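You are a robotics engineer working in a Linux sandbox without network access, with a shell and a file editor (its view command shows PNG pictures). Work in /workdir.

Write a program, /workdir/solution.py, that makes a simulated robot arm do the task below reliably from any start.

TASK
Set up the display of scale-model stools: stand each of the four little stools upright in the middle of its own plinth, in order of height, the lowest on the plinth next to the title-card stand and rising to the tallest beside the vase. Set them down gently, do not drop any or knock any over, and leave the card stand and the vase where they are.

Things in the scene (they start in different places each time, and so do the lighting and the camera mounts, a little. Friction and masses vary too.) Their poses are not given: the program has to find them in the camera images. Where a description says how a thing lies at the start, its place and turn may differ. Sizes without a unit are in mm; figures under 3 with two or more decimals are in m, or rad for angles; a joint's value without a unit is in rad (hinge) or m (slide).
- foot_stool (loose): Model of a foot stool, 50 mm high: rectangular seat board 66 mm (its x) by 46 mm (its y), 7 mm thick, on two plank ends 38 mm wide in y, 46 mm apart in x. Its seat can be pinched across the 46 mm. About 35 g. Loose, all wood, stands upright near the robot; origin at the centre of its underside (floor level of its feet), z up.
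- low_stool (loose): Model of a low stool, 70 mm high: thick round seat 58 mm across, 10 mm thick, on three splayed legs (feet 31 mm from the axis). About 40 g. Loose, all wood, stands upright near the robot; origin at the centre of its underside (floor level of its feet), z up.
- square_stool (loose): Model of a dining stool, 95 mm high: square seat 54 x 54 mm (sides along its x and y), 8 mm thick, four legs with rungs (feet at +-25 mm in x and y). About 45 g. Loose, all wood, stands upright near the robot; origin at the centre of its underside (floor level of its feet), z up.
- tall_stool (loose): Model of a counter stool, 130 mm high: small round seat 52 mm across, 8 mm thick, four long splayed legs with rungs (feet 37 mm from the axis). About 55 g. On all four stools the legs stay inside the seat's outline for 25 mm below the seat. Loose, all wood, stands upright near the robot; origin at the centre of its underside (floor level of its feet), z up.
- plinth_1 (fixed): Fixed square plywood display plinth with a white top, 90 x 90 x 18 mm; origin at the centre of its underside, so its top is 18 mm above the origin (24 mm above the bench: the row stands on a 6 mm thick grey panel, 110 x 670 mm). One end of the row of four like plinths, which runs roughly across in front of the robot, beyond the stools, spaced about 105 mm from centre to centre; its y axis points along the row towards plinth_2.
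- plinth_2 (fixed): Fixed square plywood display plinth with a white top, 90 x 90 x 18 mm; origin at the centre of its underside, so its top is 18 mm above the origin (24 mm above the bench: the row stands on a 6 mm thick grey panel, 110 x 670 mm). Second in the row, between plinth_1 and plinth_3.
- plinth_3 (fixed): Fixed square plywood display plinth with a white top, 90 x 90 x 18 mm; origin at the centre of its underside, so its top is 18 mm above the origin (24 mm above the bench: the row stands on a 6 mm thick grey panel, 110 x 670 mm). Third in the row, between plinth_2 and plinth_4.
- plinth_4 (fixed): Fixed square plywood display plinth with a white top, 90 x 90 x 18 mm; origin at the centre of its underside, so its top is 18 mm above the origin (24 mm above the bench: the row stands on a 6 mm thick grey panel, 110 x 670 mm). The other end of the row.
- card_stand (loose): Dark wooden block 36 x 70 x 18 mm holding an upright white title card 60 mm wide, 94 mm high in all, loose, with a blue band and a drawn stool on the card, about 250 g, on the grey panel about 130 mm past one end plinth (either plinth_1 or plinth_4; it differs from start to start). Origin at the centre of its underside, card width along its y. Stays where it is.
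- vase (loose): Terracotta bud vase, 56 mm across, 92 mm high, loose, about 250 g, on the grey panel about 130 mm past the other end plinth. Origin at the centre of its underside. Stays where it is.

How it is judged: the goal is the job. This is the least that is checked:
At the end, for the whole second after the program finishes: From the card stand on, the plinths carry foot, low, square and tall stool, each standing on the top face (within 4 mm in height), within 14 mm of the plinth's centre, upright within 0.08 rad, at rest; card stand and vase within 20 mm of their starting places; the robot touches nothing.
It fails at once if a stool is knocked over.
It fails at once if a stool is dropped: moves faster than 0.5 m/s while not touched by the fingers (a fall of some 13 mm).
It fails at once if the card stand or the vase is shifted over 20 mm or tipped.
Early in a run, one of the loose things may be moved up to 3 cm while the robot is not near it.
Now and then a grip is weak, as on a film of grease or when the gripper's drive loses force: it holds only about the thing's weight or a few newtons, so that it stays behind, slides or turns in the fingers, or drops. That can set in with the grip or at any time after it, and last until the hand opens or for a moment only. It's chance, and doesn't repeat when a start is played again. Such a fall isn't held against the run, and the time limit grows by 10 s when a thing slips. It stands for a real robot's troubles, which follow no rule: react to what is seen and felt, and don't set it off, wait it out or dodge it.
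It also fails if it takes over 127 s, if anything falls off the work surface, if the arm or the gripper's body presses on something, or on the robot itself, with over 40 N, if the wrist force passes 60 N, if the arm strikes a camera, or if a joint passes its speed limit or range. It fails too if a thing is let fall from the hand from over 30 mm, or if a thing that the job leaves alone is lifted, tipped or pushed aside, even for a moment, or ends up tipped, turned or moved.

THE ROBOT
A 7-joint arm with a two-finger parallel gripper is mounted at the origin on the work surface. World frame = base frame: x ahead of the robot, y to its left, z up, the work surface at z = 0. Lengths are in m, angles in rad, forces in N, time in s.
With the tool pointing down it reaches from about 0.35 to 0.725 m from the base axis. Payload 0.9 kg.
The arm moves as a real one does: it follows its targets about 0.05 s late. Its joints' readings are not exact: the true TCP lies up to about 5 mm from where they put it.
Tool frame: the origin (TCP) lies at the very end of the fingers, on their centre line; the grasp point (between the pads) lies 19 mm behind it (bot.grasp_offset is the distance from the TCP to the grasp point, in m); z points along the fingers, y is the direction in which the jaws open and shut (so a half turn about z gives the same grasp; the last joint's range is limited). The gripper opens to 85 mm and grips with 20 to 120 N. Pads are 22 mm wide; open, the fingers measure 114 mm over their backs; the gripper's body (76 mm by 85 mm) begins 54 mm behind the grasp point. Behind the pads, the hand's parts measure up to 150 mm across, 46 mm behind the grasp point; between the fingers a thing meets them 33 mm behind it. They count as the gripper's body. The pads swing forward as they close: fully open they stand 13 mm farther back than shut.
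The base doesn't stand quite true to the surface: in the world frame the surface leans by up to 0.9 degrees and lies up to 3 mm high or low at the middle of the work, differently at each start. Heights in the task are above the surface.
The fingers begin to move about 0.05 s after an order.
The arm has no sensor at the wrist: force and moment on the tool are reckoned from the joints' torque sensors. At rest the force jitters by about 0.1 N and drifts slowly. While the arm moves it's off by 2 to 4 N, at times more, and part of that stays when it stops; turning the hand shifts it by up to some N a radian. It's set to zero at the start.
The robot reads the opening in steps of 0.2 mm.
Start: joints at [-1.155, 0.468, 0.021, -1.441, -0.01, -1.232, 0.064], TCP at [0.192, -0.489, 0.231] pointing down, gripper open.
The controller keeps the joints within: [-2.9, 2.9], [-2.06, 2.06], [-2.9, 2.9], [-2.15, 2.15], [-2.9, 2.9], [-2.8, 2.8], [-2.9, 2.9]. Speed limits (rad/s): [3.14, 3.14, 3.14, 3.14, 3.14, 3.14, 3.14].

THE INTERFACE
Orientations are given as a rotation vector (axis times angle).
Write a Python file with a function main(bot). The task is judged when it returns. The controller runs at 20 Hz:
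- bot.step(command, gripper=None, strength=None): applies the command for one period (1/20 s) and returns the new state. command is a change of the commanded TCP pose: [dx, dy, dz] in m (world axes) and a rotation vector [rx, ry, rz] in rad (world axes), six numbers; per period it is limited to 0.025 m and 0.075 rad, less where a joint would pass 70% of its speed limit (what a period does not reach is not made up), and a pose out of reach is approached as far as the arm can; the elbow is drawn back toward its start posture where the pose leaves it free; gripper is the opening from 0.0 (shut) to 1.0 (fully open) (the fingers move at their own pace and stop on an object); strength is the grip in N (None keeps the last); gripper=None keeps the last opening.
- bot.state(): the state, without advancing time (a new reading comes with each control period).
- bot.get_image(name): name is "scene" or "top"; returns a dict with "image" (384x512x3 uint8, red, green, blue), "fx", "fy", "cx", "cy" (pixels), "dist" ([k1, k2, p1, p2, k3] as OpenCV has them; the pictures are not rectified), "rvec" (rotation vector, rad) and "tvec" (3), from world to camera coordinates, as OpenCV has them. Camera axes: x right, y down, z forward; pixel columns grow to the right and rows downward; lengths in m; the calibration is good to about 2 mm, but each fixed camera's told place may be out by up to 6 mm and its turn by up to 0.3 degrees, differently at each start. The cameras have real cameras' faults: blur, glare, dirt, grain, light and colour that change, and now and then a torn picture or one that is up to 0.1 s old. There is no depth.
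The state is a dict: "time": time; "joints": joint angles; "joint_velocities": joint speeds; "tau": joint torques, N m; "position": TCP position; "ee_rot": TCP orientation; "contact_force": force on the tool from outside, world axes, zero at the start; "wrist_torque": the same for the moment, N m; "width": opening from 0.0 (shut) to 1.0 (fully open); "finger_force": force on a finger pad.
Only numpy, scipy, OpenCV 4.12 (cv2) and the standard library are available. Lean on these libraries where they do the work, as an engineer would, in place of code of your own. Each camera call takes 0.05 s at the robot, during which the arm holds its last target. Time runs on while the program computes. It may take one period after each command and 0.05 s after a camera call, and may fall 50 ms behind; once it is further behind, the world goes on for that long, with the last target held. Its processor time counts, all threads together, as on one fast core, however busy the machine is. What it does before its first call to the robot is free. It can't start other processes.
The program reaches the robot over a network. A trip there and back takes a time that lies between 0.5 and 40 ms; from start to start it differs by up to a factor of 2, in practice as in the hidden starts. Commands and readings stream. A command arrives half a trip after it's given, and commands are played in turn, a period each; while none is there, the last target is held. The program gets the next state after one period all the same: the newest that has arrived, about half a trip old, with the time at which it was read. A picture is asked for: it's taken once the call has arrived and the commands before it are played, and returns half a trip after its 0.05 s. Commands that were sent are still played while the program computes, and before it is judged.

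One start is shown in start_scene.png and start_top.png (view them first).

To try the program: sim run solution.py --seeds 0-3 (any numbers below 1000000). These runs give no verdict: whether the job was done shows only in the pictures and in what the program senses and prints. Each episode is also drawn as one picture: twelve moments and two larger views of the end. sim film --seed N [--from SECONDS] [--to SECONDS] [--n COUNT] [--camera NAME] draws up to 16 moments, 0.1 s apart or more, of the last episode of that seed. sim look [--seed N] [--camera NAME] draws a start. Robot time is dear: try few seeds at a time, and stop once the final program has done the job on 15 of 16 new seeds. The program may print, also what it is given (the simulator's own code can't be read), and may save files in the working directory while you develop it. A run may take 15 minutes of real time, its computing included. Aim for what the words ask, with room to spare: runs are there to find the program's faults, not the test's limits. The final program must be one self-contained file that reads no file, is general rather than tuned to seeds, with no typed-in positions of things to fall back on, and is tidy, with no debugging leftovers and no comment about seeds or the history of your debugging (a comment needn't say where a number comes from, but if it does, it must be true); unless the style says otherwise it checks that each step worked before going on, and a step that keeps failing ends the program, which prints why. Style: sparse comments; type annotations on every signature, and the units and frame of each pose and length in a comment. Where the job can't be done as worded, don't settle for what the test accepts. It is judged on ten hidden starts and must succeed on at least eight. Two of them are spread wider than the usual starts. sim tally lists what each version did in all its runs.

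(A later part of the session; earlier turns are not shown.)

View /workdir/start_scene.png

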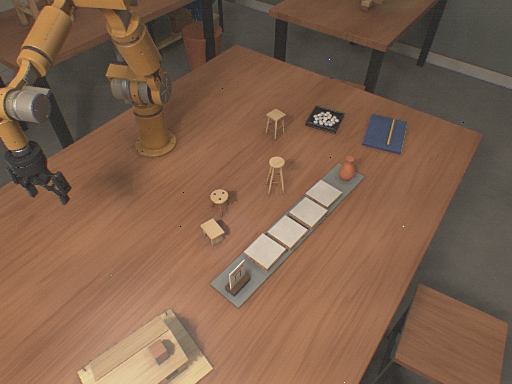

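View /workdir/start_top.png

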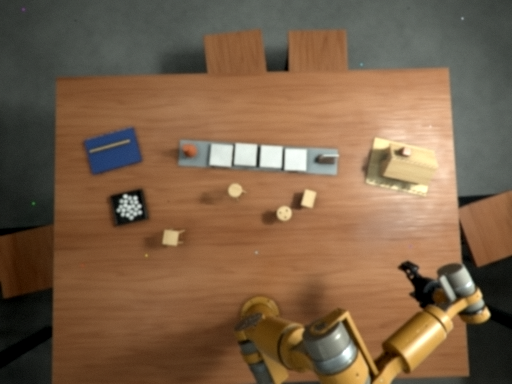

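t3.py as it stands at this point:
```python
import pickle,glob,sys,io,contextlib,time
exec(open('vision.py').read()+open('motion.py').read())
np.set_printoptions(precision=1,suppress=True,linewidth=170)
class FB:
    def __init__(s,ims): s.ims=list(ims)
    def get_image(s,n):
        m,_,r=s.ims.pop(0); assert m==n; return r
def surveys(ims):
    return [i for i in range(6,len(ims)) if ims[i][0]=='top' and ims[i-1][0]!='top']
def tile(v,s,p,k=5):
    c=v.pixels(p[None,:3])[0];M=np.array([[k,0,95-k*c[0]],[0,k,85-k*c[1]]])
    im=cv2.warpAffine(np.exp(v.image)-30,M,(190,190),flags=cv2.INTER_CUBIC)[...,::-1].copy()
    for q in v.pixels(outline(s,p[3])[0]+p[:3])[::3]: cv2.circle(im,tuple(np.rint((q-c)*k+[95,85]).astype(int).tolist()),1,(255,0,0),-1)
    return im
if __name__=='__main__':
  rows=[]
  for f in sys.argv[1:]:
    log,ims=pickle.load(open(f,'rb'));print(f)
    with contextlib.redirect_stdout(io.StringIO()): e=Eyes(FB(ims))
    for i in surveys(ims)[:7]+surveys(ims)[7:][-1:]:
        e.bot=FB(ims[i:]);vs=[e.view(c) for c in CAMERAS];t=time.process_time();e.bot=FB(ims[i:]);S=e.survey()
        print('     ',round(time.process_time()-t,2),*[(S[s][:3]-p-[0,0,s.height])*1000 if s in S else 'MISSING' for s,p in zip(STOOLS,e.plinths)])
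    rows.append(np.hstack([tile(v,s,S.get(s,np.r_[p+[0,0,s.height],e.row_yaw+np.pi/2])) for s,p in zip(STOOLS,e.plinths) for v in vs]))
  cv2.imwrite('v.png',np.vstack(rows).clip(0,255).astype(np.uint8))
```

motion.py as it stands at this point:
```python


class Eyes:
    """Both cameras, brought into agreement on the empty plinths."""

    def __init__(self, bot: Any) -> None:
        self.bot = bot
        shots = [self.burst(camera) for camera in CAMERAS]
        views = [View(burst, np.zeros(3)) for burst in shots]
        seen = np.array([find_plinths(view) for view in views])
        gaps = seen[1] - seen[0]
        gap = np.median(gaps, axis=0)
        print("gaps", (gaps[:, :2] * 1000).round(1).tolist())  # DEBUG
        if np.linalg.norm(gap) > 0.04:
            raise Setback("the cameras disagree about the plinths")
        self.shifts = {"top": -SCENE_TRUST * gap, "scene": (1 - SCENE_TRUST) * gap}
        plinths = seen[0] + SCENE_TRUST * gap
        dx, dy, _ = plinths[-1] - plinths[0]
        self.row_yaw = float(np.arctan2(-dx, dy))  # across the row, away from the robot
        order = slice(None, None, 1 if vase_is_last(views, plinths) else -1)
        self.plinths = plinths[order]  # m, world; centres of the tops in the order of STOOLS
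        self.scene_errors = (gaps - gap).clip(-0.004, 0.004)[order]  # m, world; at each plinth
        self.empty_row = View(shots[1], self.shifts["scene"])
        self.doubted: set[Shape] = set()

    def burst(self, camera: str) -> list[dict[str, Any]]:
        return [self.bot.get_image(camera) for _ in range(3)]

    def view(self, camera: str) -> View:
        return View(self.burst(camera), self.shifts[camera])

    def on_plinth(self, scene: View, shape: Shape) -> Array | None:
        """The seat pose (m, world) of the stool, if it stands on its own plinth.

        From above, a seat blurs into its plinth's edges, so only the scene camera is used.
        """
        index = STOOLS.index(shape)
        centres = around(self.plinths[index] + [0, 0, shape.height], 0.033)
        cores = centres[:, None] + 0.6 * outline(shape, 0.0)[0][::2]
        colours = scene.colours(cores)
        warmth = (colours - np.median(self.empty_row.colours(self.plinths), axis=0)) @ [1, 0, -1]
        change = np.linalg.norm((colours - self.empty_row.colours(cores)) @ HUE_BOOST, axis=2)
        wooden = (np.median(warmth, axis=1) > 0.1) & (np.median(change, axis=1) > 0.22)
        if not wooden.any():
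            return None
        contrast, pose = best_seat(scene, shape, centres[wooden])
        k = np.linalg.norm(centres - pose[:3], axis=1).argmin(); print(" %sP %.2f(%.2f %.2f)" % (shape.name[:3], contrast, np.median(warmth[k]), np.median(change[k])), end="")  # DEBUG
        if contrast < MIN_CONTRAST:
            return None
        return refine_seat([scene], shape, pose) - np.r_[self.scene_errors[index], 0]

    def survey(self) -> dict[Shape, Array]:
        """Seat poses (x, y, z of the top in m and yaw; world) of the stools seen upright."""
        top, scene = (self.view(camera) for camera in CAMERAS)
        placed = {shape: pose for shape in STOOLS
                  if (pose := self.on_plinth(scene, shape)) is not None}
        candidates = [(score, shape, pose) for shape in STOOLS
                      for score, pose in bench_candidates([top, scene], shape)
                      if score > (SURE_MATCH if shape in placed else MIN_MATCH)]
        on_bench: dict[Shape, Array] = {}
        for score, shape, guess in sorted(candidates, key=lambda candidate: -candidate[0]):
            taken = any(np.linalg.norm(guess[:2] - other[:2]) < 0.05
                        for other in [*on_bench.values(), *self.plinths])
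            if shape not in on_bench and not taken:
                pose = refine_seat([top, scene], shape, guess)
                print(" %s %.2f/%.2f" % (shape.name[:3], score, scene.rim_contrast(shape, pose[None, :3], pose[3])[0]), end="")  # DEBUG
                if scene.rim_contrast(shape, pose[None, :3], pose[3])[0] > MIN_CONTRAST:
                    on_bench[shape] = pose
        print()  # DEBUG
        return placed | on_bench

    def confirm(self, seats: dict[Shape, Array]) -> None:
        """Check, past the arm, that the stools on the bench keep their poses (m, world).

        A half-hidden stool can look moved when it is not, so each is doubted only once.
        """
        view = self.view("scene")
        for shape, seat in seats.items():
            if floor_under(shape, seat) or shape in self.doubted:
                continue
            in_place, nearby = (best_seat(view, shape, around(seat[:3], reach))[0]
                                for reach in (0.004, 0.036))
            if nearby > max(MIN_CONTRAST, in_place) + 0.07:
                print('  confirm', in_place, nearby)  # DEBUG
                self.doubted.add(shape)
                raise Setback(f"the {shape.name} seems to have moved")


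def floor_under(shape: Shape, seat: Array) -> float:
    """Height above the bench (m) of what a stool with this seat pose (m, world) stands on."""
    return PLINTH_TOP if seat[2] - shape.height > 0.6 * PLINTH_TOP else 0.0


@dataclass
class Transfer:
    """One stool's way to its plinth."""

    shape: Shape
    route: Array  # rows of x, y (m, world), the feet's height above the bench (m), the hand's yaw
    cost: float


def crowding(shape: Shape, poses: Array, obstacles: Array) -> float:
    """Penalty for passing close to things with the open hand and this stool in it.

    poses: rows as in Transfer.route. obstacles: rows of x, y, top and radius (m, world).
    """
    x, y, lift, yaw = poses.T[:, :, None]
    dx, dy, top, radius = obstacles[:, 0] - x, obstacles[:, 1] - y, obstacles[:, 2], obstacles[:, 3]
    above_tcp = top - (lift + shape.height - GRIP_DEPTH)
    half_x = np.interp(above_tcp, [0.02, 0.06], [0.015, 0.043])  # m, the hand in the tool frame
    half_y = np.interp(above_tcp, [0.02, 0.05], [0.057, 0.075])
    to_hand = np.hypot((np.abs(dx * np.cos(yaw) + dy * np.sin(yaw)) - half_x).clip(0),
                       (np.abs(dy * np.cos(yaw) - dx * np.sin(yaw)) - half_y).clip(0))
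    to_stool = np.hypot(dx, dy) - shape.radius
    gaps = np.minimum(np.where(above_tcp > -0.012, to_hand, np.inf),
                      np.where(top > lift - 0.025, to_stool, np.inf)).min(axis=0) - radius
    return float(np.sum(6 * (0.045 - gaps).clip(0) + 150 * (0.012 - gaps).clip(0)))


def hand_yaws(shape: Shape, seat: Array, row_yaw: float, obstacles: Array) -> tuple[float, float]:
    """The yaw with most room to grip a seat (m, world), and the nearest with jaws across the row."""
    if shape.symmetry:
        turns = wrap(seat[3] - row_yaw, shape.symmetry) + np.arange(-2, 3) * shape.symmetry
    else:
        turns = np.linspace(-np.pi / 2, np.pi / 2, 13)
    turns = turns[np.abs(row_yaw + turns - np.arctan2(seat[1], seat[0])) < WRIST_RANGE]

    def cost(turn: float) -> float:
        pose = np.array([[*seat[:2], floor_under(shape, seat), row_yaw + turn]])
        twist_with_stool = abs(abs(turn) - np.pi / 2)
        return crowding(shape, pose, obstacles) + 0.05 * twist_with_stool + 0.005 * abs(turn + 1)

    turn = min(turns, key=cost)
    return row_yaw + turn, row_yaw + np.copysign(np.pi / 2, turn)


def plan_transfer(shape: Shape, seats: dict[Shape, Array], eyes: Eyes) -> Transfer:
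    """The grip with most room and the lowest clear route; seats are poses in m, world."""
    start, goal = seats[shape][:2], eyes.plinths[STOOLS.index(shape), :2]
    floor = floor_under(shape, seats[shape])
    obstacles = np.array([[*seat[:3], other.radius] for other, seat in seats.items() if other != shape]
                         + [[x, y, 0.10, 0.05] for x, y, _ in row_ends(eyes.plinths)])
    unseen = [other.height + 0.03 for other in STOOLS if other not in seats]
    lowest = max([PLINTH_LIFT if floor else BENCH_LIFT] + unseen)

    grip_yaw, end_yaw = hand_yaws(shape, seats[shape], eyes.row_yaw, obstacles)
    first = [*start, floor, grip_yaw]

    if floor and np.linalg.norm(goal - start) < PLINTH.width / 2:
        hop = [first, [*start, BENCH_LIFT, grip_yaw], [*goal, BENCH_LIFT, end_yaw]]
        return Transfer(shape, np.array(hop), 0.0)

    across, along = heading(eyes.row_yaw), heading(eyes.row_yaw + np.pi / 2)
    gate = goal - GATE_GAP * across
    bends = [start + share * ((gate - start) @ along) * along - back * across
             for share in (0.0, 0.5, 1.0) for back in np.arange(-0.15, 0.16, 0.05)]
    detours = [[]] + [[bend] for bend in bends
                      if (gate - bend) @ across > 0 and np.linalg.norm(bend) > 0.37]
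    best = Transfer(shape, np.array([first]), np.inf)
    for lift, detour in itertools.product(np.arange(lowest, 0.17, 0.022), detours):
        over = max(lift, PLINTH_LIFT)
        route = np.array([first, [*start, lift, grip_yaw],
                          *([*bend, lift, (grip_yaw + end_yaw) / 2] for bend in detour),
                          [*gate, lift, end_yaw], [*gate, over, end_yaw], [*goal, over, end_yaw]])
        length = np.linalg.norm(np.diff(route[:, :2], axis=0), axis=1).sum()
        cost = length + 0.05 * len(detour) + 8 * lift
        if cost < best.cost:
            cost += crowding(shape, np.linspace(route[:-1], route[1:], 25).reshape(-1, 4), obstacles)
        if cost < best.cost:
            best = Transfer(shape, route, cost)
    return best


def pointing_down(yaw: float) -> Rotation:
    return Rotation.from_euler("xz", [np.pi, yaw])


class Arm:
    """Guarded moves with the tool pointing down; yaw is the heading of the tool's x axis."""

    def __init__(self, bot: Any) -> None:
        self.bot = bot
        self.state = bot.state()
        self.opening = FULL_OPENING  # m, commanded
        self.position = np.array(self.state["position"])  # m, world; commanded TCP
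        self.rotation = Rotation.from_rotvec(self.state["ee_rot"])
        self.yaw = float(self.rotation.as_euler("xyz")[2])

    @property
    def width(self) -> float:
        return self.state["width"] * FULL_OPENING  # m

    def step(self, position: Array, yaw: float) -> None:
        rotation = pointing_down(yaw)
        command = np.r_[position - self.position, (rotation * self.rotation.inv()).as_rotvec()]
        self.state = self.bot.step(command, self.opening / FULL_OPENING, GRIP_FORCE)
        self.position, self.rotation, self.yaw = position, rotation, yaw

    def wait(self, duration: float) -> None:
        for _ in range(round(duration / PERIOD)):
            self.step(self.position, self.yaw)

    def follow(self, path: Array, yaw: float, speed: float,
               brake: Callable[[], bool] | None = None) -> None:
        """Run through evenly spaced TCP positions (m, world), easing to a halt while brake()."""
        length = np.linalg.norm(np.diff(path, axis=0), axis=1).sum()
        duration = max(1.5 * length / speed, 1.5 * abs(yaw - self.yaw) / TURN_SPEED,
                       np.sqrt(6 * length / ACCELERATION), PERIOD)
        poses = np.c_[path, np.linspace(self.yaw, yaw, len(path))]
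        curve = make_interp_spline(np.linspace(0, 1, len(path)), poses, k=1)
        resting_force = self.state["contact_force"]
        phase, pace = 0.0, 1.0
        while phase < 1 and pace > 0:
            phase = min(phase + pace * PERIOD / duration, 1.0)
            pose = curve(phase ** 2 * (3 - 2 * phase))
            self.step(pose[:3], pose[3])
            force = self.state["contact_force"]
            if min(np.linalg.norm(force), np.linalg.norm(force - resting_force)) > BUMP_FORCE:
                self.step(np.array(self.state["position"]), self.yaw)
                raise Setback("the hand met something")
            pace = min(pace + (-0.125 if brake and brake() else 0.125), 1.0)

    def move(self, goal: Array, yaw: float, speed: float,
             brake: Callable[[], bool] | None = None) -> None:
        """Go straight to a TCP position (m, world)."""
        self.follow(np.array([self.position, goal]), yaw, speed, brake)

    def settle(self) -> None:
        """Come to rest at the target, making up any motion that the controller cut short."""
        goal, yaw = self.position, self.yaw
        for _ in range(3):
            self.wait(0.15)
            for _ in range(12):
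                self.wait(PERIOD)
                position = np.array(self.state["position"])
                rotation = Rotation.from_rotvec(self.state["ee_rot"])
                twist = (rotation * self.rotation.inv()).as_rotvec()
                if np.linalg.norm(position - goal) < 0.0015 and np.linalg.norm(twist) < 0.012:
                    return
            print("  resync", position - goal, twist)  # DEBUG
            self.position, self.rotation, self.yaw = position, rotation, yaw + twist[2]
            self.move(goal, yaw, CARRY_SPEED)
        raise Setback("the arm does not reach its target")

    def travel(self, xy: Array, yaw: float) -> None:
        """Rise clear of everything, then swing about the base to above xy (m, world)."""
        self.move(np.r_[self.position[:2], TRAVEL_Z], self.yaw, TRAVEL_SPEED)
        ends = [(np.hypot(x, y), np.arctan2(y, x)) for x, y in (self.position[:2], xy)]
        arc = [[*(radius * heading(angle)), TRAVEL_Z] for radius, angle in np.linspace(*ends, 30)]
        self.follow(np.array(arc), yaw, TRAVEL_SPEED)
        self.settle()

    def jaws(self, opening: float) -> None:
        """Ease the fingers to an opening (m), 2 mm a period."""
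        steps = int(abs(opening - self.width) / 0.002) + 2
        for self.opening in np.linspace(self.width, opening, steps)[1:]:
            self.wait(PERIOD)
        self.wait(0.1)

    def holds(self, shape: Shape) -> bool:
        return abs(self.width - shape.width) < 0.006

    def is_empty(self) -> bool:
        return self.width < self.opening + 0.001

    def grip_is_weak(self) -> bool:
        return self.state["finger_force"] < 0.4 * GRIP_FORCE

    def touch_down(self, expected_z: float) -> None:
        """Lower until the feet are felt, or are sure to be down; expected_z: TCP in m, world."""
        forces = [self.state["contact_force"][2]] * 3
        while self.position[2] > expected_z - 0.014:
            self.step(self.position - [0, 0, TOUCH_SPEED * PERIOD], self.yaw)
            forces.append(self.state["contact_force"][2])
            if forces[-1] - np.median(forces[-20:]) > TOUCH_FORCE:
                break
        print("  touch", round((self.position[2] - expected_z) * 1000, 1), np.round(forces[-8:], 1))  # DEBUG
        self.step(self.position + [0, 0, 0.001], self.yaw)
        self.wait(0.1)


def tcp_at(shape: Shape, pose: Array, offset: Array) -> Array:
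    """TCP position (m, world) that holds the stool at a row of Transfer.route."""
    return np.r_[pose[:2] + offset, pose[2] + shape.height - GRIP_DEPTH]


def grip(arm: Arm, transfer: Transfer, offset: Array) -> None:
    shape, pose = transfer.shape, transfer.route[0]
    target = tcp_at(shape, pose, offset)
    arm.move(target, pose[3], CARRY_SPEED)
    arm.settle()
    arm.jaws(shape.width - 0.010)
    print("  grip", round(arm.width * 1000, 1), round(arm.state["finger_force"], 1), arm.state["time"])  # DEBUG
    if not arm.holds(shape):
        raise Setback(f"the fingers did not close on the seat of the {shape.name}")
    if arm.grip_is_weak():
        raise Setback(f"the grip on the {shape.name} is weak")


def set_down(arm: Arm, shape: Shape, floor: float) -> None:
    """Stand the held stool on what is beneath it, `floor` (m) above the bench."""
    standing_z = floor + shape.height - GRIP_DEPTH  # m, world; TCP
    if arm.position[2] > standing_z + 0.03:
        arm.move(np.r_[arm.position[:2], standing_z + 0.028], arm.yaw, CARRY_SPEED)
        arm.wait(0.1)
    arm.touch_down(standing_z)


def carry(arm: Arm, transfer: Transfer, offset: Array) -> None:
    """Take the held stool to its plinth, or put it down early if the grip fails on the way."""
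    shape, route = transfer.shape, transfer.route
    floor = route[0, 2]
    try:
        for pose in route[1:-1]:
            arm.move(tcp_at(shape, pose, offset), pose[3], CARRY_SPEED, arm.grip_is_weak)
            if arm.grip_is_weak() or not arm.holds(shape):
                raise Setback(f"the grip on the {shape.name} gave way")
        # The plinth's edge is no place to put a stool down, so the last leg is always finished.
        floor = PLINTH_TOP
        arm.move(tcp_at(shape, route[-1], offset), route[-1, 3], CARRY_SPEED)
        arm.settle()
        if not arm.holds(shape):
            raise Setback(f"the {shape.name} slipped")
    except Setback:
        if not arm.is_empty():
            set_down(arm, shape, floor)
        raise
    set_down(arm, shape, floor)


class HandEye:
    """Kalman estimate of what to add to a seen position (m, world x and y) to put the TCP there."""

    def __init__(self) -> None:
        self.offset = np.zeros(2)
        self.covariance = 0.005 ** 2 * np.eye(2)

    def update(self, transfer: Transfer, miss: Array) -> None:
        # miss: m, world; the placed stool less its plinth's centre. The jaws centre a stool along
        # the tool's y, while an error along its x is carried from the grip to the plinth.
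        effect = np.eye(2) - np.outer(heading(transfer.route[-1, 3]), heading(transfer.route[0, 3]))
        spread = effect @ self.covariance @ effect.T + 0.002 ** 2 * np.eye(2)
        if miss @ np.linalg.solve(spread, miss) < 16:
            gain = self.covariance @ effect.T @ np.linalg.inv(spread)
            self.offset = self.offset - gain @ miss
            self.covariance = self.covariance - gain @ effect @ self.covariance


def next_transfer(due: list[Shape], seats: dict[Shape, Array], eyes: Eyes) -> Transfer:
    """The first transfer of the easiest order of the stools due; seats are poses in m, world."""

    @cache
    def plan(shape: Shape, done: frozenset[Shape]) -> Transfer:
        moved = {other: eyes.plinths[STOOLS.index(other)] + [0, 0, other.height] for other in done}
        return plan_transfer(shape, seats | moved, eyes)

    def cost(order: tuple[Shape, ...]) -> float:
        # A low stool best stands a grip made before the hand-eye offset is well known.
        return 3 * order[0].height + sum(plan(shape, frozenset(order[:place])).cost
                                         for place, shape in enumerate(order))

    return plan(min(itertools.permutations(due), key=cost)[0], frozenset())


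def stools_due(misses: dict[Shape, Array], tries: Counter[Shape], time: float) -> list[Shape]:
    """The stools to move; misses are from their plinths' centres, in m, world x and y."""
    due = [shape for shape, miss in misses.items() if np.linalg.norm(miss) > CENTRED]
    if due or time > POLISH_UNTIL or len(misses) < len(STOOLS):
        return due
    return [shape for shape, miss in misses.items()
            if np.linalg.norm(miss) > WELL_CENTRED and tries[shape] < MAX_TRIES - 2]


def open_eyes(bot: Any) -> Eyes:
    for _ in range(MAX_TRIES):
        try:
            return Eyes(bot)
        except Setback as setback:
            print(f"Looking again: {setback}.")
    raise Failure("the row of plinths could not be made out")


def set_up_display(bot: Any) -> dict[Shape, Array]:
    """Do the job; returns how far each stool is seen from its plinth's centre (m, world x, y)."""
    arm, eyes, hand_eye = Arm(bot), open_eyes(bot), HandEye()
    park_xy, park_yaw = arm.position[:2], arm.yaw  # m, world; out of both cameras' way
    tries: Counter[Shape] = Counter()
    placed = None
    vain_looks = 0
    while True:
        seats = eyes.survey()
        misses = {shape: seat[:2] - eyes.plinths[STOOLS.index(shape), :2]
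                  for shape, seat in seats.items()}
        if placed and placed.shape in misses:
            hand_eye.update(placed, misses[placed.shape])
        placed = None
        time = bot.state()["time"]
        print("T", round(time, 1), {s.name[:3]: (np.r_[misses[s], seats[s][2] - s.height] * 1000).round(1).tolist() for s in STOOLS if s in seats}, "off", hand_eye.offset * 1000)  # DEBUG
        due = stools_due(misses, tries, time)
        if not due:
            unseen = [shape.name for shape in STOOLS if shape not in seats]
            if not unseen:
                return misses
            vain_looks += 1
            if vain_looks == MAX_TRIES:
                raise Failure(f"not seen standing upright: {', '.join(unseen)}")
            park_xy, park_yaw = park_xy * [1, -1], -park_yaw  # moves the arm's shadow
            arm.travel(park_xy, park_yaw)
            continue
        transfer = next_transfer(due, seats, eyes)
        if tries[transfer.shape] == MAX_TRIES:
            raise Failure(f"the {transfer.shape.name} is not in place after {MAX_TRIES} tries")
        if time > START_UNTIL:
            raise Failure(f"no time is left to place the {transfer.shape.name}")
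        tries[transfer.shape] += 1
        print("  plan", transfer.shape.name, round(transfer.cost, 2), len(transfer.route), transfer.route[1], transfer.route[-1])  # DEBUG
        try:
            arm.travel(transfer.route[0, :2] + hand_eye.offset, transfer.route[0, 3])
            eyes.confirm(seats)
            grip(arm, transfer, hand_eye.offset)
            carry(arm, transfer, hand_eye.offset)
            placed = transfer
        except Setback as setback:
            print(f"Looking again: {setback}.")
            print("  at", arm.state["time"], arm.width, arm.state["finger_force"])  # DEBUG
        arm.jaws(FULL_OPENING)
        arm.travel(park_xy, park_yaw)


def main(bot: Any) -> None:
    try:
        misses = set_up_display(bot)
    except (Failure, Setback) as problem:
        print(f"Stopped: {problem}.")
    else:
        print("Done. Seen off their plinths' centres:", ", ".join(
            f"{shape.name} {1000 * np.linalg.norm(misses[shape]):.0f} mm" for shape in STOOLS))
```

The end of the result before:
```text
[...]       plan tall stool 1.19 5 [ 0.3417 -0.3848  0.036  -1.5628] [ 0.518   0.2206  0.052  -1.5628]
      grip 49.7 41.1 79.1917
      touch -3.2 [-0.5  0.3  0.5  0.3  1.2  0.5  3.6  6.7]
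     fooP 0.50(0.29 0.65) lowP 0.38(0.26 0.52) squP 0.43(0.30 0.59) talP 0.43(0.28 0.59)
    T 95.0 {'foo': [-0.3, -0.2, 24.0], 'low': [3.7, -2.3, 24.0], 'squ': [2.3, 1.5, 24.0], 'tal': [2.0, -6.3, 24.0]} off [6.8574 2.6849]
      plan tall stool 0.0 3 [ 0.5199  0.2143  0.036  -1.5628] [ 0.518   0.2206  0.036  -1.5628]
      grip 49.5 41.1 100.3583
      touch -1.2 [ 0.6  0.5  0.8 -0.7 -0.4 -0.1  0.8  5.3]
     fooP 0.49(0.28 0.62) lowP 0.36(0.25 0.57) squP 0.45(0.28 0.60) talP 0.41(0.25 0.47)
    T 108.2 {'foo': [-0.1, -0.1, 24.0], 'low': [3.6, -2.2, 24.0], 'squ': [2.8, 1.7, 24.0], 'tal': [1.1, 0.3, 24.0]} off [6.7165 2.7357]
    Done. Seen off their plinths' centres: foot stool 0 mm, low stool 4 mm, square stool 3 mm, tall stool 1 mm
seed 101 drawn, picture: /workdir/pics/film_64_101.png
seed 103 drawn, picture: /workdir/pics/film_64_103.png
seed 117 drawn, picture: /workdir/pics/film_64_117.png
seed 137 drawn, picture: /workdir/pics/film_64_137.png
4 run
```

```bash
cd /workdir; cat > t9.py <<'E'
from t3 import *
rows=[]
for f in sys.argv[1:]:
    log,ims=pickle.load(open(f,'rb'))
    with contextlib.redirect_stdout(io.StringIO()): e=Eyes(FB(ims))
    a=e.empty_row;b=View([r for _,_,r in ims[-3:]],e.shifts['scene']);r=[]
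    for p in row_ends(e.plinths):
        c=a.pixels(p[None]+[0,0,.02])[0];k=5;M=np.array([[k,0,120-k*c[0]],[0,k,130-k*c[1]]])
        A,B=(cv2.warpAffine(np.exp(v.image)-30,M,(240,260),flags=cv2.INTER_CUBIC)[...,::-1] for v in (a,b))
        r+=[A,B,128+3*(A-B*A.mean()/B.mean())]
    rows.append(np.hstack(r))
cv2.imwrite('v.png',np.vstack(rows).clip(0,255).astype(np.uint8))
E
python3 t9.py data/run_400755863.pkl data/run_320082135.pkl data/run_2951894281.pkl data/run_643893777.pkl
sed -i 's/change, axis=1) > 0.22/change, axis=1) > 0.16/' motion.py
cat vision.py motion.py | grep -v '# DEBUG' > solution.py; cat solution.py; awk 'length>100' solution.py
```

View /workdir/v.png

```text
"""Stand four model stools on their plinths, rising in height from the card stand to the vase.

Lengths are in m, angles in rad, forces in N and times in s. Positions and yaws (about z) are in
the world frame unless a comment names another frame.
"""
from __future__ import annotations

import itertools
from collections import Counter
from dataclasses import dataclass
from functools import cache
from typing import Any, Callable

import cv2
import numpy as np
from scipy.interpolate import make_interp_spline
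from scipy.optimize import minimize
from scipy.spatial.transform import Rotation

cv2.setNumThreads(1)

Array = np.ndarray


@dataclass(frozen=True)
class Shape:
    """A seat or a plinth: a level slab, with its sizes in m in the thing's own frame."""

    name: str
    height: float  # top face above the underside of the thing
    length: float  # along x
    width: float  # along y, the way it is pinched
    thickness: float
    radius: float  # of the whole thing about its z axis
    symmetry: float  # rad, least turn that maps the slab onto itself; 0 if it is round


FOOT = Shape("foot stool", 0.050, 0.066, 0.046, 0.007, 0.040, np.pi)
LOW = Shape("low stool", 0.070, 0.058, 0.058, 0.010, 0.035, 0.0)
SQUARE = Shape("square stool", 0.095, 0.054, 0.054, 0.008, 0.040, np.pi / 2)
TALL = Shape("tall stool", 0.130, 0.052, 0.052, 0.008, 0.041, 0.0)
STOOLS = (FOOT, LOW, SQUARE, TALL)
PLINTH = Shape("plinth", 0.018, 0.090, 0.090, 0.0, 0.064, np.pi / 2)

PLINTH_TOP = 0.024  # m above the bench
PLINTH_PITCH = 0.105  # m along the row
ORNAMENT_GAP = 0.130  # m along the row, from an end plinth to the card stand or the vase

CAMERAS = ("top", "scene")
SCENE_TRUST = 0.4  # weight of the scene camera where the two disagree
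MAP_ORIGIN = np.array([0.16, -0.54])  # m, world x and y of the first cell of the search map
MAP_SIZE = (256, 432)  # cells along world x and y
CELL = 0.0025  # m
MIN_MATCH, SURE_MATCH = 0.5, 0.62  # share of a seat's rim seen by both cameras
MIN_CONTRAST = 0.25
# Red against green gets extra weight, as it tells a shaded seat from the bench.
HUE_BOOST = np.eye(3, dtype=np.float32) + 2.5 * np.float32([[1, -1, 0], [-1, 1, 0], [0, 0, 0]])

PERIOD = 0.05  # s
FULL_OPENING = 0.085  # m
WRIST_RANGE = 2.35  # rad, of the yaw either side of the bearing from the base
GRIP_FORCE = 40.0  # N
TOUCH_FORCE = 5.0  # N
BUMP_FORCE = 16.0  # N
GRIP_DEPTH = 0.025  # m, TCP below the top of the seat
TRAVEL_Z = 0.195  # m, world; TCP height that clears the tall stool on its plinth
BENCH_LIFT = 0.036  # m, feet above the bench; enough to lose a stool that stays behind
PLINTH_LIFT = 0.052  # m, feet above the bench; clears a plinth even if the seat has slid down
GATE_GAP = 0.115  # m, in front of a plinth's centre, where the straight run onto it starts
TRAVEL_SPEED, CARRY_SPEED, TOUCH_SPEED = 0.45, 0.17, 0.012  # m/s
TURN_SPEED = 1.25  # rad/s
ACCELERATION = 0.9  # m/s^2

WELL_CENTRED, CENTRED = 0.006, 0.010  # m from the plinth's centre
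POLISH_UNTIL, START_UNTIL = 100.0, 114.0  # s, latest start of a fine correction and of any transfer
MAX_TRIES = 5


class Failure(Exception):
    """A step that could not be made to work."""


class Setback(Exception):
    """A step that went wrong and is worth another try after a fresh look."""


def heading(yaw: float) -> Array:
    return np.array([np.cos(yaw), np.sin(yaw)])


def wrap(angle: float, period: float) -> float:
    return (angle + period / 2) % period - period / 2


def outline(shape: Shape, yaw: float) -> tuple[Array, Array]:
    """Points on the slab's rim (m, from the centre of its top, world axes) and their normals."""
    if shape.symmetry:
        along = np.linspace(-0.88, 0.88, 16)
        sides = np.array([[1.0, 0, 0], [0, 1, 0], [-1, 0, 0], [0, -1, 0]])
        normals = np.repeat(sides, len(along), axis=0)
        points = normals + np.tile(along, 4)[:, None] * normals[:, [1, 0, 2]]
    else:
        around = np.linspace(0, 2 * np.pi, 64, endpoint=False)
        points = normals = np.c_[np.cos(around), np.sin(around), 0 * around]
    turn = cv2.Rodrigues(np.array([0.0, 0.0, yaw]))[0].T
    return (points * [shape.length / 2, shape.width / 2, 0]) @ turn, normals @ turn


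class View:
    """A burst of pictures from one camera, merged into one undistorted log-colour image."""

    def __init__(self, shots: list[dict[str, Any]], shift: Array) -> None:
        # shift: m, world; where this camera sees a point, less where the point is taken to be
        shot = shots[0]
        matrix = np.array([[shot["fx"], 0, shot["cx"]], [0, shot["fy"], shot["cy"]], [0, 0, 1]])
        logs = np.array([cv2.log(s["image"].astype(np.float32) + 30) for s in shots])
        levels = np.array([cv2.mean(log)[:3] for log in logs], np.float32)
        logs -= (levels - levels.mean(axis=0))[:, None, None]
        trimmed = (logs.sum(axis=0) - logs.max(axis=0) - logs.min(axis=0)) / (len(shots) - 2)
        self.image = cv2.undistort(cv2.GaussianBlur(trimmed, (0, 0), 0.5), matrix, shot["dist"])
        rotation = cv2.Rodrigues(np.asarray(shot["rvec"]))[0]
        self.eye = -rotation.T @ shot["tvec"] - shift  # m, world
        self.projection = matrix @ rotation

    def colours(self, points: Array) -> Array:
        """Log colours seen at a list or a table of points (m, world)."""
        table = (points - self.eye).astype(np.float32).reshape(-1, points.shape[-2], 3)
        rays = cv2.transform(table, self.projection)
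        return cv2.remap(self.image, rays[..., :2] / rays[..., 2:], None, cv2.INTER_CUBIC,
                         borderMode=cv2.BORDER_REPLICATE).reshape(points.shape)

    def plan(self, z: float) -> Array:
        """The image laid on the search map at world height z (m): columns along x, rows along y."""
        cell_to_world = np.c_[[CELL, 0, 0], [0, CELL, 0], np.r_[MAP_ORIGIN, z] - self.eye]
        return cv2.warpPerspective(self.image, self.projection @ cell_to_world, MAP_SIZE,
                                   flags=cv2.INTER_LINEAR | cv2.WARP_INVERSE_MAP,
                                   borderMode=cv2.BORDER_REPLICATE)

    def edges(self, z: float) -> Array:
        """Edges of plan(z) as vectors at twice the edge's angle, so polarity does not matter."""
        plan = cv2.transform(self.plan(z), HUE_BOOST)
        gx = cv2.Sobel(plan, cv2.CV_32F, 1, 0, scale=1 / 8)
        gy = cv2.Sobel(plan, cv2.CV_32F, 0, 1, scale=1 / 8)
        xx, yy, xy = (cv2.transform(g, np.ones((1, 3))) for g in (gx * gx, gy * gy, gx * gy))
        power = xx + yy + 0.05 ** 2
        return cv2.merge([(xx - yy) / power, 2 * xy / power])

    def rim_contrast(self, shape: Shape, centres: Array, yaw: float) -> Array:
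        """How sharply the colour of a seat at each of the centres (m, world) ends at its rim."""
        rim, normals = outline(shape, yaw)
        wood = np.median(self.colours(centres[:, None] + 0.6 * rim[::3]), axis=1, keepdims=True)
        facing = normals @ (self.eye - centres[0]) > 0
        points = np.r_[rim[::2], (rim - np.outer(facing, [0, 0, shape.thickness]))[1::2]]
        across = 0.003 * np.r_[normals[::2], normals[1::2]]  # m
        colours = self.colours(centres[:, None] + np.r_[points - across, points + across])
        inside, outside = np.split(np.linalg.norm((colours - wood) @ HUE_BOOST, axis=2), 2, axis=1)
        return np.mean((outside - inside) / (outside + inside + 0.1), axis=1)


def match_outline(edges: Array, shape: Shape, yaw: float) -> Array:
    """For each map cell, the share (up to 1) of the slab's rim that is seen about it."""
    rim, normals = outline(shape, yaw)
    half = int(np.abs(rim).max() / CELL) + 2
    template = np.zeros((2 * half + 1, 2 * half + 1, 2), np.float32)
    columns, rows = np.rint(rim[:, :2] / CELL + half).astype(int).T
    nx, ny = normals[:, :2].T
    np.add.at(template, (rows, columns), np.c_[nx * nx - ny * ny, 2 * nx * ny] / len(rim))
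    return np.pad(cv2.matchTemplate(edges, template, cv2.TM_CCORR), half)


def maximise(score: Callable[[Array], float], start: Array, steps: list[float]) -> Array:
    simplex = np.r_[np.zeros((1, len(start))), np.eye(len(start))]
    found = minimize(lambda u: -score(start + u * steps), simplex[0], method="Nelder-Mead",
                     options={"initial_simplex": simplex, "xatol": 0.05, "fatol": 0.002})
    return start + found.x * steps


def peaks(score: Array, count: int, spacing: float) -> list[tuple[int, int]]:
    """Columns and rows of the best cells of a score map, at least `spacing` (m) apart."""
    score = score.copy()
    cells = []
    for _ in range(count):
        cells.append(cv2.minMaxLoc(score)[3])
        cv2.circle(score, cells[-1], round(spacing / CELL), -1.0, cv2.FILLED)
    return cells


def find_plinths(view: View) -> Array:
    """Centres of the plinths' tops (m, world, as this view has them), from right to left."""
    white = view.plan(PLINTH_TOP).min(axis=2)
    places = (np.arange(4) - 1.5) * PLINTH_PITCH  # m along the row from its middle
    half = np.array([72, 92])  # cells
    dx, dy = np.meshgrid(*(np.arange(-h, h + 1) * CELL for h in half))
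    rows = []
    for yaw in np.arange(-0.56, 0.57, 0.04):
        across = np.abs(dx * np.cos(yaw) + dy * np.sin(yaw))
        along = np.abs(dy * np.cos(yaw) - dx * np.sin(yaw) - places[:, None, None]).min(axis=0)
        outside = np.maximum(across, along) - PLINTH.width / 2
        tops, border = outside < 0, (outside >= 0) & (outside < 0.010)
        template = (tops / tops.sum() - border / border.sum()).astype(np.float32)
        _, score, _, cell = cv2.minMaxLoc(cv2.filter2D(white, -1, template))
        rows.append((score, yaw, MAP_ORIGIN + CELL * np.array(cell)))
    score, yaw, middle = max(rows, key=lambda row: row[0])
    if score < 0.15:
        raise Setback("the row of plinths is not to be seen")

    def whiter_inside(pose: Array) -> float:  # pose: x, y (m) and yaw, world
        rim, normals = outline(PLINTH, pose[2])
        rim = rim + [pose[0], pose[1], PLINTH_TOP]
        step = np.exp(view.colours(rim - 0.003 * normals)) - np.exp(view.colours(rim + 0.003 * normals))
        return float(np.arcsinh(step[:, 2] / 20).mean())

    centres = []
    for xy in middle + np.outer(places, heading(yaw + np.pi / 2)):
        guesses = (np.r_[point[:2], yaw] for point in around(np.r_[xy, PLINTH_TOP], 0.013))
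        x, y, _ = maximise(whiter_inside, max(guesses, key=whiter_inside), [0.002, 0.002, 0.03])
        centres.append([x, y, PLINTH_TOP])
    return np.array(centres)


def row_ends(plinths: Array) -> Array:
    """Where the ornaments stand (m, world), past the first and past the last plinth."""
    along = (plinths[-1] - plinths[0]) / np.linalg.norm(plinths[-1] - plinths[0])
    return np.array([plinths[0] - ORNAMENT_GAP * along, plinths[-1] + ORNAMENT_GAP * along])


def vase_is_last(views: list[View], plinths: Array) -> bool:
    """Whether the terracotta vase stands past the last of the plinths (m, world) or the first."""
    patch = np.array(list(itertools.product(np.linspace(-0.03, 0.03, 21), repeat=2)))  # m
    redness = np.zeros(2)
    for view, (index, end) in itertools.product(views, enumerate(row_ends(plinths))):
        white = np.median(view.colours(plinths), axis=0)
        colours = np.exp(view.colours(end + np.pad(patch, ((0, 0), (0, 1)))) - white)
        redness[index] += np.percentile(colours[:, 0] - colours[:, 1], 85) / len(views)
    if abs(redness[1] - redness[0]) < 0.04:
        raise Setback("cannot tell the vase from the card stand")
    return bool(redness[1] > redness[0])


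def trial_yaws(shape: Shape) -> Array:
    return np.arange(0, max(shape.symmetry - 0.01, 0.01), np.pi / 12)


def bench_candidates(views: list[View], shape: Shape) -> list[tuple[float, Array]]:
    """Scores and seat poses (x, y, z in m and yaw; world) where both cameras show this stool."""
    yaws = trial_yaws(shape)
    top, scene = (view.edges(shape.height - shape.thickness / 4) for view in views)
    slack = np.ones((5, 5), np.uint8)
    scores = np.array([match_outline(top, shape, yaw).clip(0)
                       * cv2.dilate(match_outline(scene, shape, yaw), slack) for yaw in yaws])
    found = []
    for column, row in peaks(scores.max(axis=0), 3, 0.03):
        xy, by_yaw = MAP_ORIGIN + CELL * np.array([column, row]), scores[:, row, column]
        found.append((float(np.sqrt(by_yaw.max())), np.r_[xy, shape.height, yaws[by_yaw.argmax()]]))
    return found


def around(point: Array, reach: float) -> Array:
    """A level grid of points (m, world) within `reach` (m) of a point."""
    ticks = np.arange(-12, 13) * 0.003  # m
    offsets = np.array(list(itertools.product(ticks, ticks, [0.0])))
    return point + offsets[np.linalg.norm(offsets, axis=1) <= reach]


def best_seat(view: View, shape: Shape, centres: Array) -> tuple[float, Array]:
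    """Highest rim contrast among the centres (m, world), and its seat pose (x, y, z, yaw)."""
    yaws = trial_yaws(shape)
    scores = np.array([view.rim_contrast(shape, centres, yaw) for yaw in yaws])
    turn, place = np.unravel_index(scores.argmax(), scores.shape)
    return float(scores.max()), np.r_[centres[place], yaws[turn]]


def refine_seat(views: list[View], shape: Shape, guess: Array) -> Array:
    """The seat pose (x, y, z in m and yaw; world) near the guess; z needs two views to change."""

    def fit(pose: Array) -> float:
        height_penalty = ((pose[2] - guess[2]) / 0.04) ** 2
        return sum(v.rim_contrast(shape, pose[None, :3], pose[3])[0] for v in views) - height_penalty

    return maximise(fit, guess, [0.002, 0.002, 0.003 * (len(views) > 1), 0.08])


class Eyes:
    """Both cameras, brought into agreement on the empty plinths."""

    def __init__(self, bot: Any) -> None:
        self.bot = bot
        shots = [self.burst(camera) for camera in CAMERAS]
        views = [View(burst, np.zeros(3)) for burst in shots]
        seen = np.array([find_plinths(view) for view in views])
        gaps = seen[1] - seen[0]
        gap = np.median(gaps, axis=0)
        if np.linalg.norm(gap) > 0.04:
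            raise Setback("the cameras disagree about the plinths")
        self.shifts = {"top": -SCENE_TRUST * gap, "scene": (1 - SCENE_TRUST) * gap}
        plinths = seen[0] + SCENE_TRUST * gap
        dx, dy, _ = plinths[-1] - plinths[0]
        self.row_yaw = float(np.arctan2(-dx, dy))  # across the row, away from the robot
        order = slice(None, None, 1 if vase_is_last(views, plinths) else -1)
        self.plinths = plinths[order]  # m, world; centres of the tops in the order of STOOLS
        self.scene_errors = (gaps - gap).clip(-0.004, 0.004)[order]  # m, world; at each plinth
        self.empty_row = View(shots[1], self.shifts["scene"])
        self.doubted: set[Shape] = set()

    def burst(self, camera: str) -> list[dict[str, Any]]:
        return [self.bot.get_image(camera) for _ in range(3)]

    def view(self, camera: str) -> View:
        return View(self.burst(camera), self.shifts[camera])

    def on_plinth(self, scene: View, shape: Shape) -> Array | None:
< truncated lines 312-401 >
...p.pi / 2, 13)
    turns = turns[np.abs(row_yaw + turns - np.arctan2(seat[1], seat[0])) < WRIST_RANGE]

    def cost(turn: float) -> float:
        pose = np.array([[*seat[:2], floor_under(shape, seat), row_yaw + turn]])
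        twist_with_stool = abs(abs(turn) - np.pi / 2)
        return crowding(shape, pose, obstacles) + 0.05 * twist_with_stool + 0.005 * abs(turn + 1)

    turn = min(turns, key=cost)
    return row_yaw + turn, row_yaw + np.copysign(np.pi / 2, turn)


def plan_transfer(shape: Shape, seats: dict[Shape, Array], eyes: Eyes) -> Transfer:
    """The grip with most room and the lowest clear route; seats are poses in m, world."""
    start, goal = seats[shape][:2], eyes.plinths[STOOLS.index(shape), :2]
    floor = floor_under(shape, seats[shape])
    obstacles = np.array([[*seat[:3], other.radius] for other, seat in seats.items() if other != shape]
                         + [[x, y, 0.10, 0.05] for x, y, _ in row_ends(eyes.plinths)])
    unseen = [other.height + 0.03 for other in STOOLS if other not in seats]
    lowest = max([PLINTH_LIFT if floor else BENCH_LIFT] + unseen)

    grip_yaw, end_yaw = hand_yaws(shape, seats[shape], eyes.row_yaw, obstacles)
    first = [*start, floor, grip_yaw]

    if floor and np.linalg.norm(goal - start) < PLINTH.width / 2:
        hop = [first, [*start, BENCH_LIFT, grip_yaw], [*goal, BENCH_LIFT, end_yaw]]
        return Transfer(shape, np.array(hop), 0.0)

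    across, along = heading(eyes.row_yaw), heading(eyes.row_yaw + np.pi / 2)
    gate = goal - GATE_GAP * across
    bends = [start + share * ((gate - start) @ along) * along - back * across
             for share in (0.0, 0.5, 1.0) for back in np.arange(-0.15, 0.16, 0.05)]
    detours = [[]] + [[bend] for bend in bends
                      if (gate - bend) @ across > 0 and np.linalg.norm(bend) > 0.37]
    best = Transfer(shape, np.array([first]), np.inf)
    for lift, detour in itertools.product(np.arange(lowest, 0.17, 0.022), detours):
        over = max(lift, PLINTH_LIFT)
        route = np.array([first, [*start, lift, grip_yaw],
                          *([*bend, lift, (grip_yaw + end_yaw) / 2] for bend in detour),
                          [*gate, lift, end_yaw], [*gate, over, end_yaw], [*goal, over, end_yaw]])
        length = np.linalg.norm(np.diff(route[:, :2], axis=0), axis=1).sum()
        cost = length + 0.05 * len(detour) + 8 * lift
        if cost < best.cost:
            cost += crowding(shape, np.linspace(route[:-1], route[1:], 25).reshape(-1, 4), obstacles)
        if cost < best.cost:
            best = Transfer(shape, route, cost)
    return best


def pointing_down(yaw: float) -> Rotation:
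    return Rotation.from_euler("xz", [np.pi, yaw])


class Arm:
    """Guarded moves with the tool pointing down; yaw is the heading of the tool's x axis."""

    def __init__(self, bot: Any) -> None:
        self.bot = bot
        self.state = bot.state()
        self.opening = FULL_OPENING  # m, commanded
        self.position = np.array(self.state["position"])  # m, world; commanded TCP
        self.rotation = Rotation.from_rotvec(self.state["ee_rot"])
        self.yaw = float(self.rotation.as_euler("xyz")[2])

    @property
    def width(self) -> float:
        return self.state["width"] * FULL_OPENING  # m

    def step(self, position: Array, yaw: float) -> None:
        rotation = pointing_down(yaw)
        command = np.r_[position - self.position, (rotation * self.rotation.inv()).as_rotvec()]
        self.state = self.bot.step(command, self.opening / FULL_OPENING, GRIP_FORCE)
        self.position, self.rotation, self.yaw = position, rotation, yaw

    def wait(self, duration: float) -> None:
        for _ in range(round(duration / PERIOD)):
            self.step(self.position, self.yaw)

    def follow(self, path: Array, yaw: float, speed: float,
               brake: Callable[[], bool] | None = None) -> None:
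        """Run through evenly spaced TCP positions (m, world), easing to a halt while brake()."""
        length = np.linalg.norm(np.diff(path, axis=0), axis=1).sum()
        duration = max(1.5 * length / speed, 1.5 * abs(yaw - self.yaw) / TURN_SPEED,
                       np.sqrt(6 * length / ACCELERATION), PERIOD)
        poses = np.c_[path, np.linspace(self.yaw, yaw, len(path))]
        curve = make_interp_spline(np.linspace(0, 1, len(path)), poses, k=1)
        resting_force = self.state["contact_force"]
        phase, pace = 0.0, 1.0
        while phase < 1 and pace > 0:
            phase = min(phase + pace * PERIOD / duration, 1.0)
            pose = curve(phase ** 2 * (3 - 2 * phase))
            self.step(pose[:3], pose[3])
            force = self.state["contact_force"]
            if min(np.linalg.norm(force), np.linalg.norm(force - resting_force)) > BUMP_FORCE:
                self.step(np.array(self.state["position"]), self.yaw)
                raise Setback("the hand met something")
            pace = min(pace + (-0.125 if brake and brake() else 0.125), 1.0)

    def move(self, goal: Array, yaw: float, speed: float,
             brake: Callable[[], bool] | None = None) -> None:
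        """Go straight to a TCP position (m, world)."""
        self.follow(np.array([self.position, goal]), yaw, speed, brake)

    def settle(self) -> None:
        """Come to rest at the target, making up any motion that the controller cut short."""
        goal, yaw = self.position, self.yaw
        for _ in range(3):
            self.wait(0.15)
            for _ in range(12):
                self.wait(PERIOD)
                position = np.array(self.state["position"])
                rotation = Rotation.from_rotvec(self.state["ee_rot"])
                twist = (rotation * self.rotation.inv()).as_rotvec()
                if np.linalg.norm(position - goal) < 0.0015 and np.linalg.norm(twist) < 0.012:
                    return
            self.position, self.rotation, self.yaw = position, rotation, yaw + twist[2]
            self.move(goal, yaw, CARRY_SPEED)
        raise Setback("the arm does not reach its target")

    def travel(self, xy: Array, yaw: float) -> None:
        """Rise clear of everything, then swing about the base to above xy (m, world)."""
        self.move(np.r_[self.position[:2], TRAVEL_Z], self.yaw, TRAVEL_SPEED)
        ends = [(np.hypot(x, y), np.arctan2(y, x)) for x, y in (self.position[:2], xy)]
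        arc = [[*(radius * heading(angle)), TRAVEL_Z] for radius, angle in np.linspace(*ends, 30)]
        self.follow(np.array(arc), yaw, TRAVEL_SPEED)
        self.settle()

    def jaws(self, opening: float) -> None:
        """Ease the fingers to an opening (m), 2 mm a period."""
        steps = int(abs(opening - self.width) / 0.002) + 2
        for self.opening in np.linspace(self.width, opening, steps)[1:]:
            self.wait(PERIOD)
        self.wait(0.1)

    def holds(self, shape: Shape) -> bool:
        return abs(self.width - shape.width) < 0.006

    def is_empty(self) -> bool:
        return self.width < self.opening + 0.001

    def grip_is_weak(self) -> bool:
        return self.state["finger_force"] < 0.4 * GRIP_FORCE

    def touch_down(self, expected_z: float) -> None:
        """Lower until the feet are felt, or are sure to be down; expected_z: TCP in m, world."""
        forces = [self.state["contact_force"][2]] * 3
        while self.position[2] > expected_z - 0.014:
            self.step(self.position - [0, 0, TOUCH_SPEED * PERIOD], self.yaw)
            forces.append(self.state["contact_force"][2])
            if forces[-1] - np.median(forces[-20:]) > TOUCH_FORCE:
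                break
        self.step(self.position + [0, 0, 0.001], self.yaw)
        self.wait(0.1)


def tcp_at(shape: Shape, pose: Array, offset: Array) -> Array:
    """TCP position (m, world) that holds the stool at a row of Transfer.route."""
    return np.r_[pose[:2] + offset, pose[2] + shape.height - GRIP_DEPTH]


def grip(arm: Arm, transfer: Transfer, offset: Array) -> None:
    shape, pose = transfer.shape, transfer.route[0]
    target = tcp_at(shape, pose, offset)
    arm.move(target, pose[3], CARRY_SPEED)
    arm.settle()
    arm.jaws(shape.width - 0.010)
    if not arm.holds(shape):
        raise Setback(f"the fingers did not close on the seat of the {shape.name}")
    if arm.grip_is_weak():
        raise Setback(f"the grip on the {shape.name} is weak")


def set_down(arm: Arm, shape: Shape, floor: float) -> None:
    """Stand the held stool on what is beneath it, `floor` (m) above the bench."""
    standing_z = floor + shape.height - GRIP_DEPTH  # m, world; TCP
    if arm.position[2] > standing_z + 0.03:
        arm.move(np.r_[arm.position[:2], standing_z + 0.028], arm.yaw, CARRY_SPEED)
        arm.wait(0.1)
    arm.touch_down(standing_z)


def carry(arm: Arm, transfer: Transfer, offset: Array) -> None:
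    """Take the held stool to its plinth, or put it down early if the grip fails on the way."""
    shape, route = transfer.shape, transfer.route
    floor = route[0, 2]
    try:
        for pose in route[1:-1]:
            arm.move(tcp_at(shape, pose, offset), pose[3], CARRY_SPEED, arm.grip_is_weak)
            if arm.grip_is_weak() or not arm.holds(shape):
                raise Setback(f"the grip on the {shape.name} gave way")
        # The plinth's edge is no place to put a stool down, so the last leg is always finished.
        floor = PLINTH_TOP
        arm.move(tcp_at(shape, route[-1], offset), route[-1, 3], CARRY_SPEED)
        arm.settle()
        if not arm.holds(shape):
            raise Setback(f"the {shape.name} slipped")
    except Setback:
        if not arm.is_empty():
            set_down(arm, shape, floor)
        raise
    set_down(arm, shape, floor)


class HandEye:
    """Kalman estimate of what to add to a seen position (m, world x and y) to put the TCP there."""

    def __init__(self) -> None:
        self.offset = np.zeros(2)
        self.covariance = 0.005 ** 2 * np.eye(2)

    def update(self, transfer: Transfer, miss: Array) -> None:
        # miss: m, world; the placed stool less its plinth's centre. The jaws centre a stool along
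        # the tool's y, while an error along its x is carried from the grip to the plinth.
        effect = np.eye(2) - np.outer(heading(transfer.route[-1, 3]), heading(transfer.route[0, 3]))
        spread = effect @ self.covariance @ effect.T + 0.002 ** 2 * np.eye(2)
        if miss @ np.linalg.solve(spread, miss) < 16:
            gain = self.covariance @ effect.T @ np.linalg.inv(spread)
            self.offset = self.offset - gain @ miss
            self.covariance = self.covariance - gain @ effect @ self.covariance


def next_transfer(due: list[Shape], seats: dict[Shape, Array], eyes: Eyes) -> Transfer:
    """The first transfer of the easiest order of the stools due; seats are poses in m, world."""

    @cache
    def plan(shape: Shape, done: frozenset[Shape]) -> Transfer:
        moved = {other: eyes.plinths[STOOLS.index(other)] + [0, 0, other.height] for other in done}
        return plan_transfer(shape, seats | moved, eyes)

    def cost(order: tuple[Shape, ...]) -> float:
        # A low stool best stands a grip made before the hand-eye offset is well known.
        return 3 * order[0].height + sum(plan(shape, frozenset(order[:place])).cost
                                         for place, shape in enumerate(order))

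    return plan(min(itertools.permutations(due), key=cost)[0], frozenset())


def stools_due(misses: dict[Shape, Array], tries: Counter[Shape], time: float) -> list[Shape]:
    """The stools to move; misses are from their plinths' centres, in m, world x and y."""
    due = [shape for shape, miss in misses.items() if np.linalg.norm(miss) > CENTRED]
    if due or time > POLISH_UNTIL or len(misses) < len(STOOLS):
        return due
    return [shape for shape, miss in misses.items()
            if np.linalg.norm(miss) > WELL_CENTRED and tries[shape] < MAX_TRIES - 2]


def open_eyes(bot: Any) -> Eyes:
    for _ in range(MAX_TRIES):
        try:
            return Eyes(bot)
        except Setback as setback:
            print(f"Looking again: {setback}.")
    raise Failure("the row of plinths could not be made out")


def set_up_display(bot: Any) -> dict[Shape, Array]:
    """Do the job; returns how far each stool is seen from its plinth's centre (m, world x, y)."""
    arm, eyes, hand_eye = Arm(bot), open_eyes(bot), HandEye()
    park_xy, park_yaw = arm.position[:2], arm.yaw  # m, world; out of both cameras' way
    tries: Counter[Shape] = Counter()
    placed = None
    vain_looks = 0
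    while True:
        seats = eyes.survey()
        misses = {shape: seat[:2] - eyes.plinths[STOOLS.index(shape), :2]
                  for shape, seat in seats.items()}
        if placed and placed.shape in misses:
            hand_eye.update(placed, misses[placed.shape])
        placed = None
        time = bot.state()["time"]
        due = stools_due(misses, tries, time)
        if not due:
            unseen = [shape.name for shape in STOOLS if shape not in seats]
            if not unseen:
                return misses
            vain_looks += 1
            if vain_looks == MAX_TRIES:
                raise Failure(f"not seen standing upright: {', '.join(unseen)}")
            park_xy, park_yaw = park_xy * [1, -1], -park_yaw  # moves the arm's shadow
            arm.travel(park_xy, park_yaw)
            continue
        transfer = next_transfer(due, seats, eyes)
        if tries[transfer.shape] == MAX_TRIES:
            raise Failure(f"the {transfer.shape.name} is not in place after {MAX_TRIES} tries")
        if time > START_UNTIL:
            raise Failure(f"no time is left to place the {transfer.shape.name}")
        tries[transfer.shape] += 1
        try:
            arm.travel(transfer.route[0, :2] + hand_eye.offset, transfer.route[0, 3])
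            eyes.confirm(seats)
            grip(arm, transfer, hand_eye.offset)
            carry(arm, transfer, hand_eye.offset)
            placed = transfer
        except Setback as setback:
            print(f"Looking again: {setback}.")
        arm.jaws(FULL_OPENING)
        arm.travel(park_xy, park_yaw)


def main(bot: Any) -> None:
    try:
        misses = set_up_display(bot)
    except (Failure, Setback) as problem:
        print(f"Stopped: {problem}.")
    else:
        print("Done. Seen off their plinths' centres:", ", ".join(
            f"{shape.name} {1000 * np.linalg.norm(misses[shape]):.0f} mm" for shape in STOOLS))
        step = np.exp(view.colours(rim - 0.003 * normals)) - np.exp(view.colours(rim + 0.003 * normals))
        return sum(v.rim_contrast(shape, pose[None, :3], pose[3])[0] for v in views) - height_penalty
    """The yaw with most room to grip a seat (m, world), and the nearest with jaws across the row."""
    obstacles = np.array([[*seat[:3], other.radius] for other, seat in seats.items() if other != shape]
            cost += crowding(shape, np.linspace(route[:-1], route[1:], 25).reshape(-1, 4), obstacles)
```

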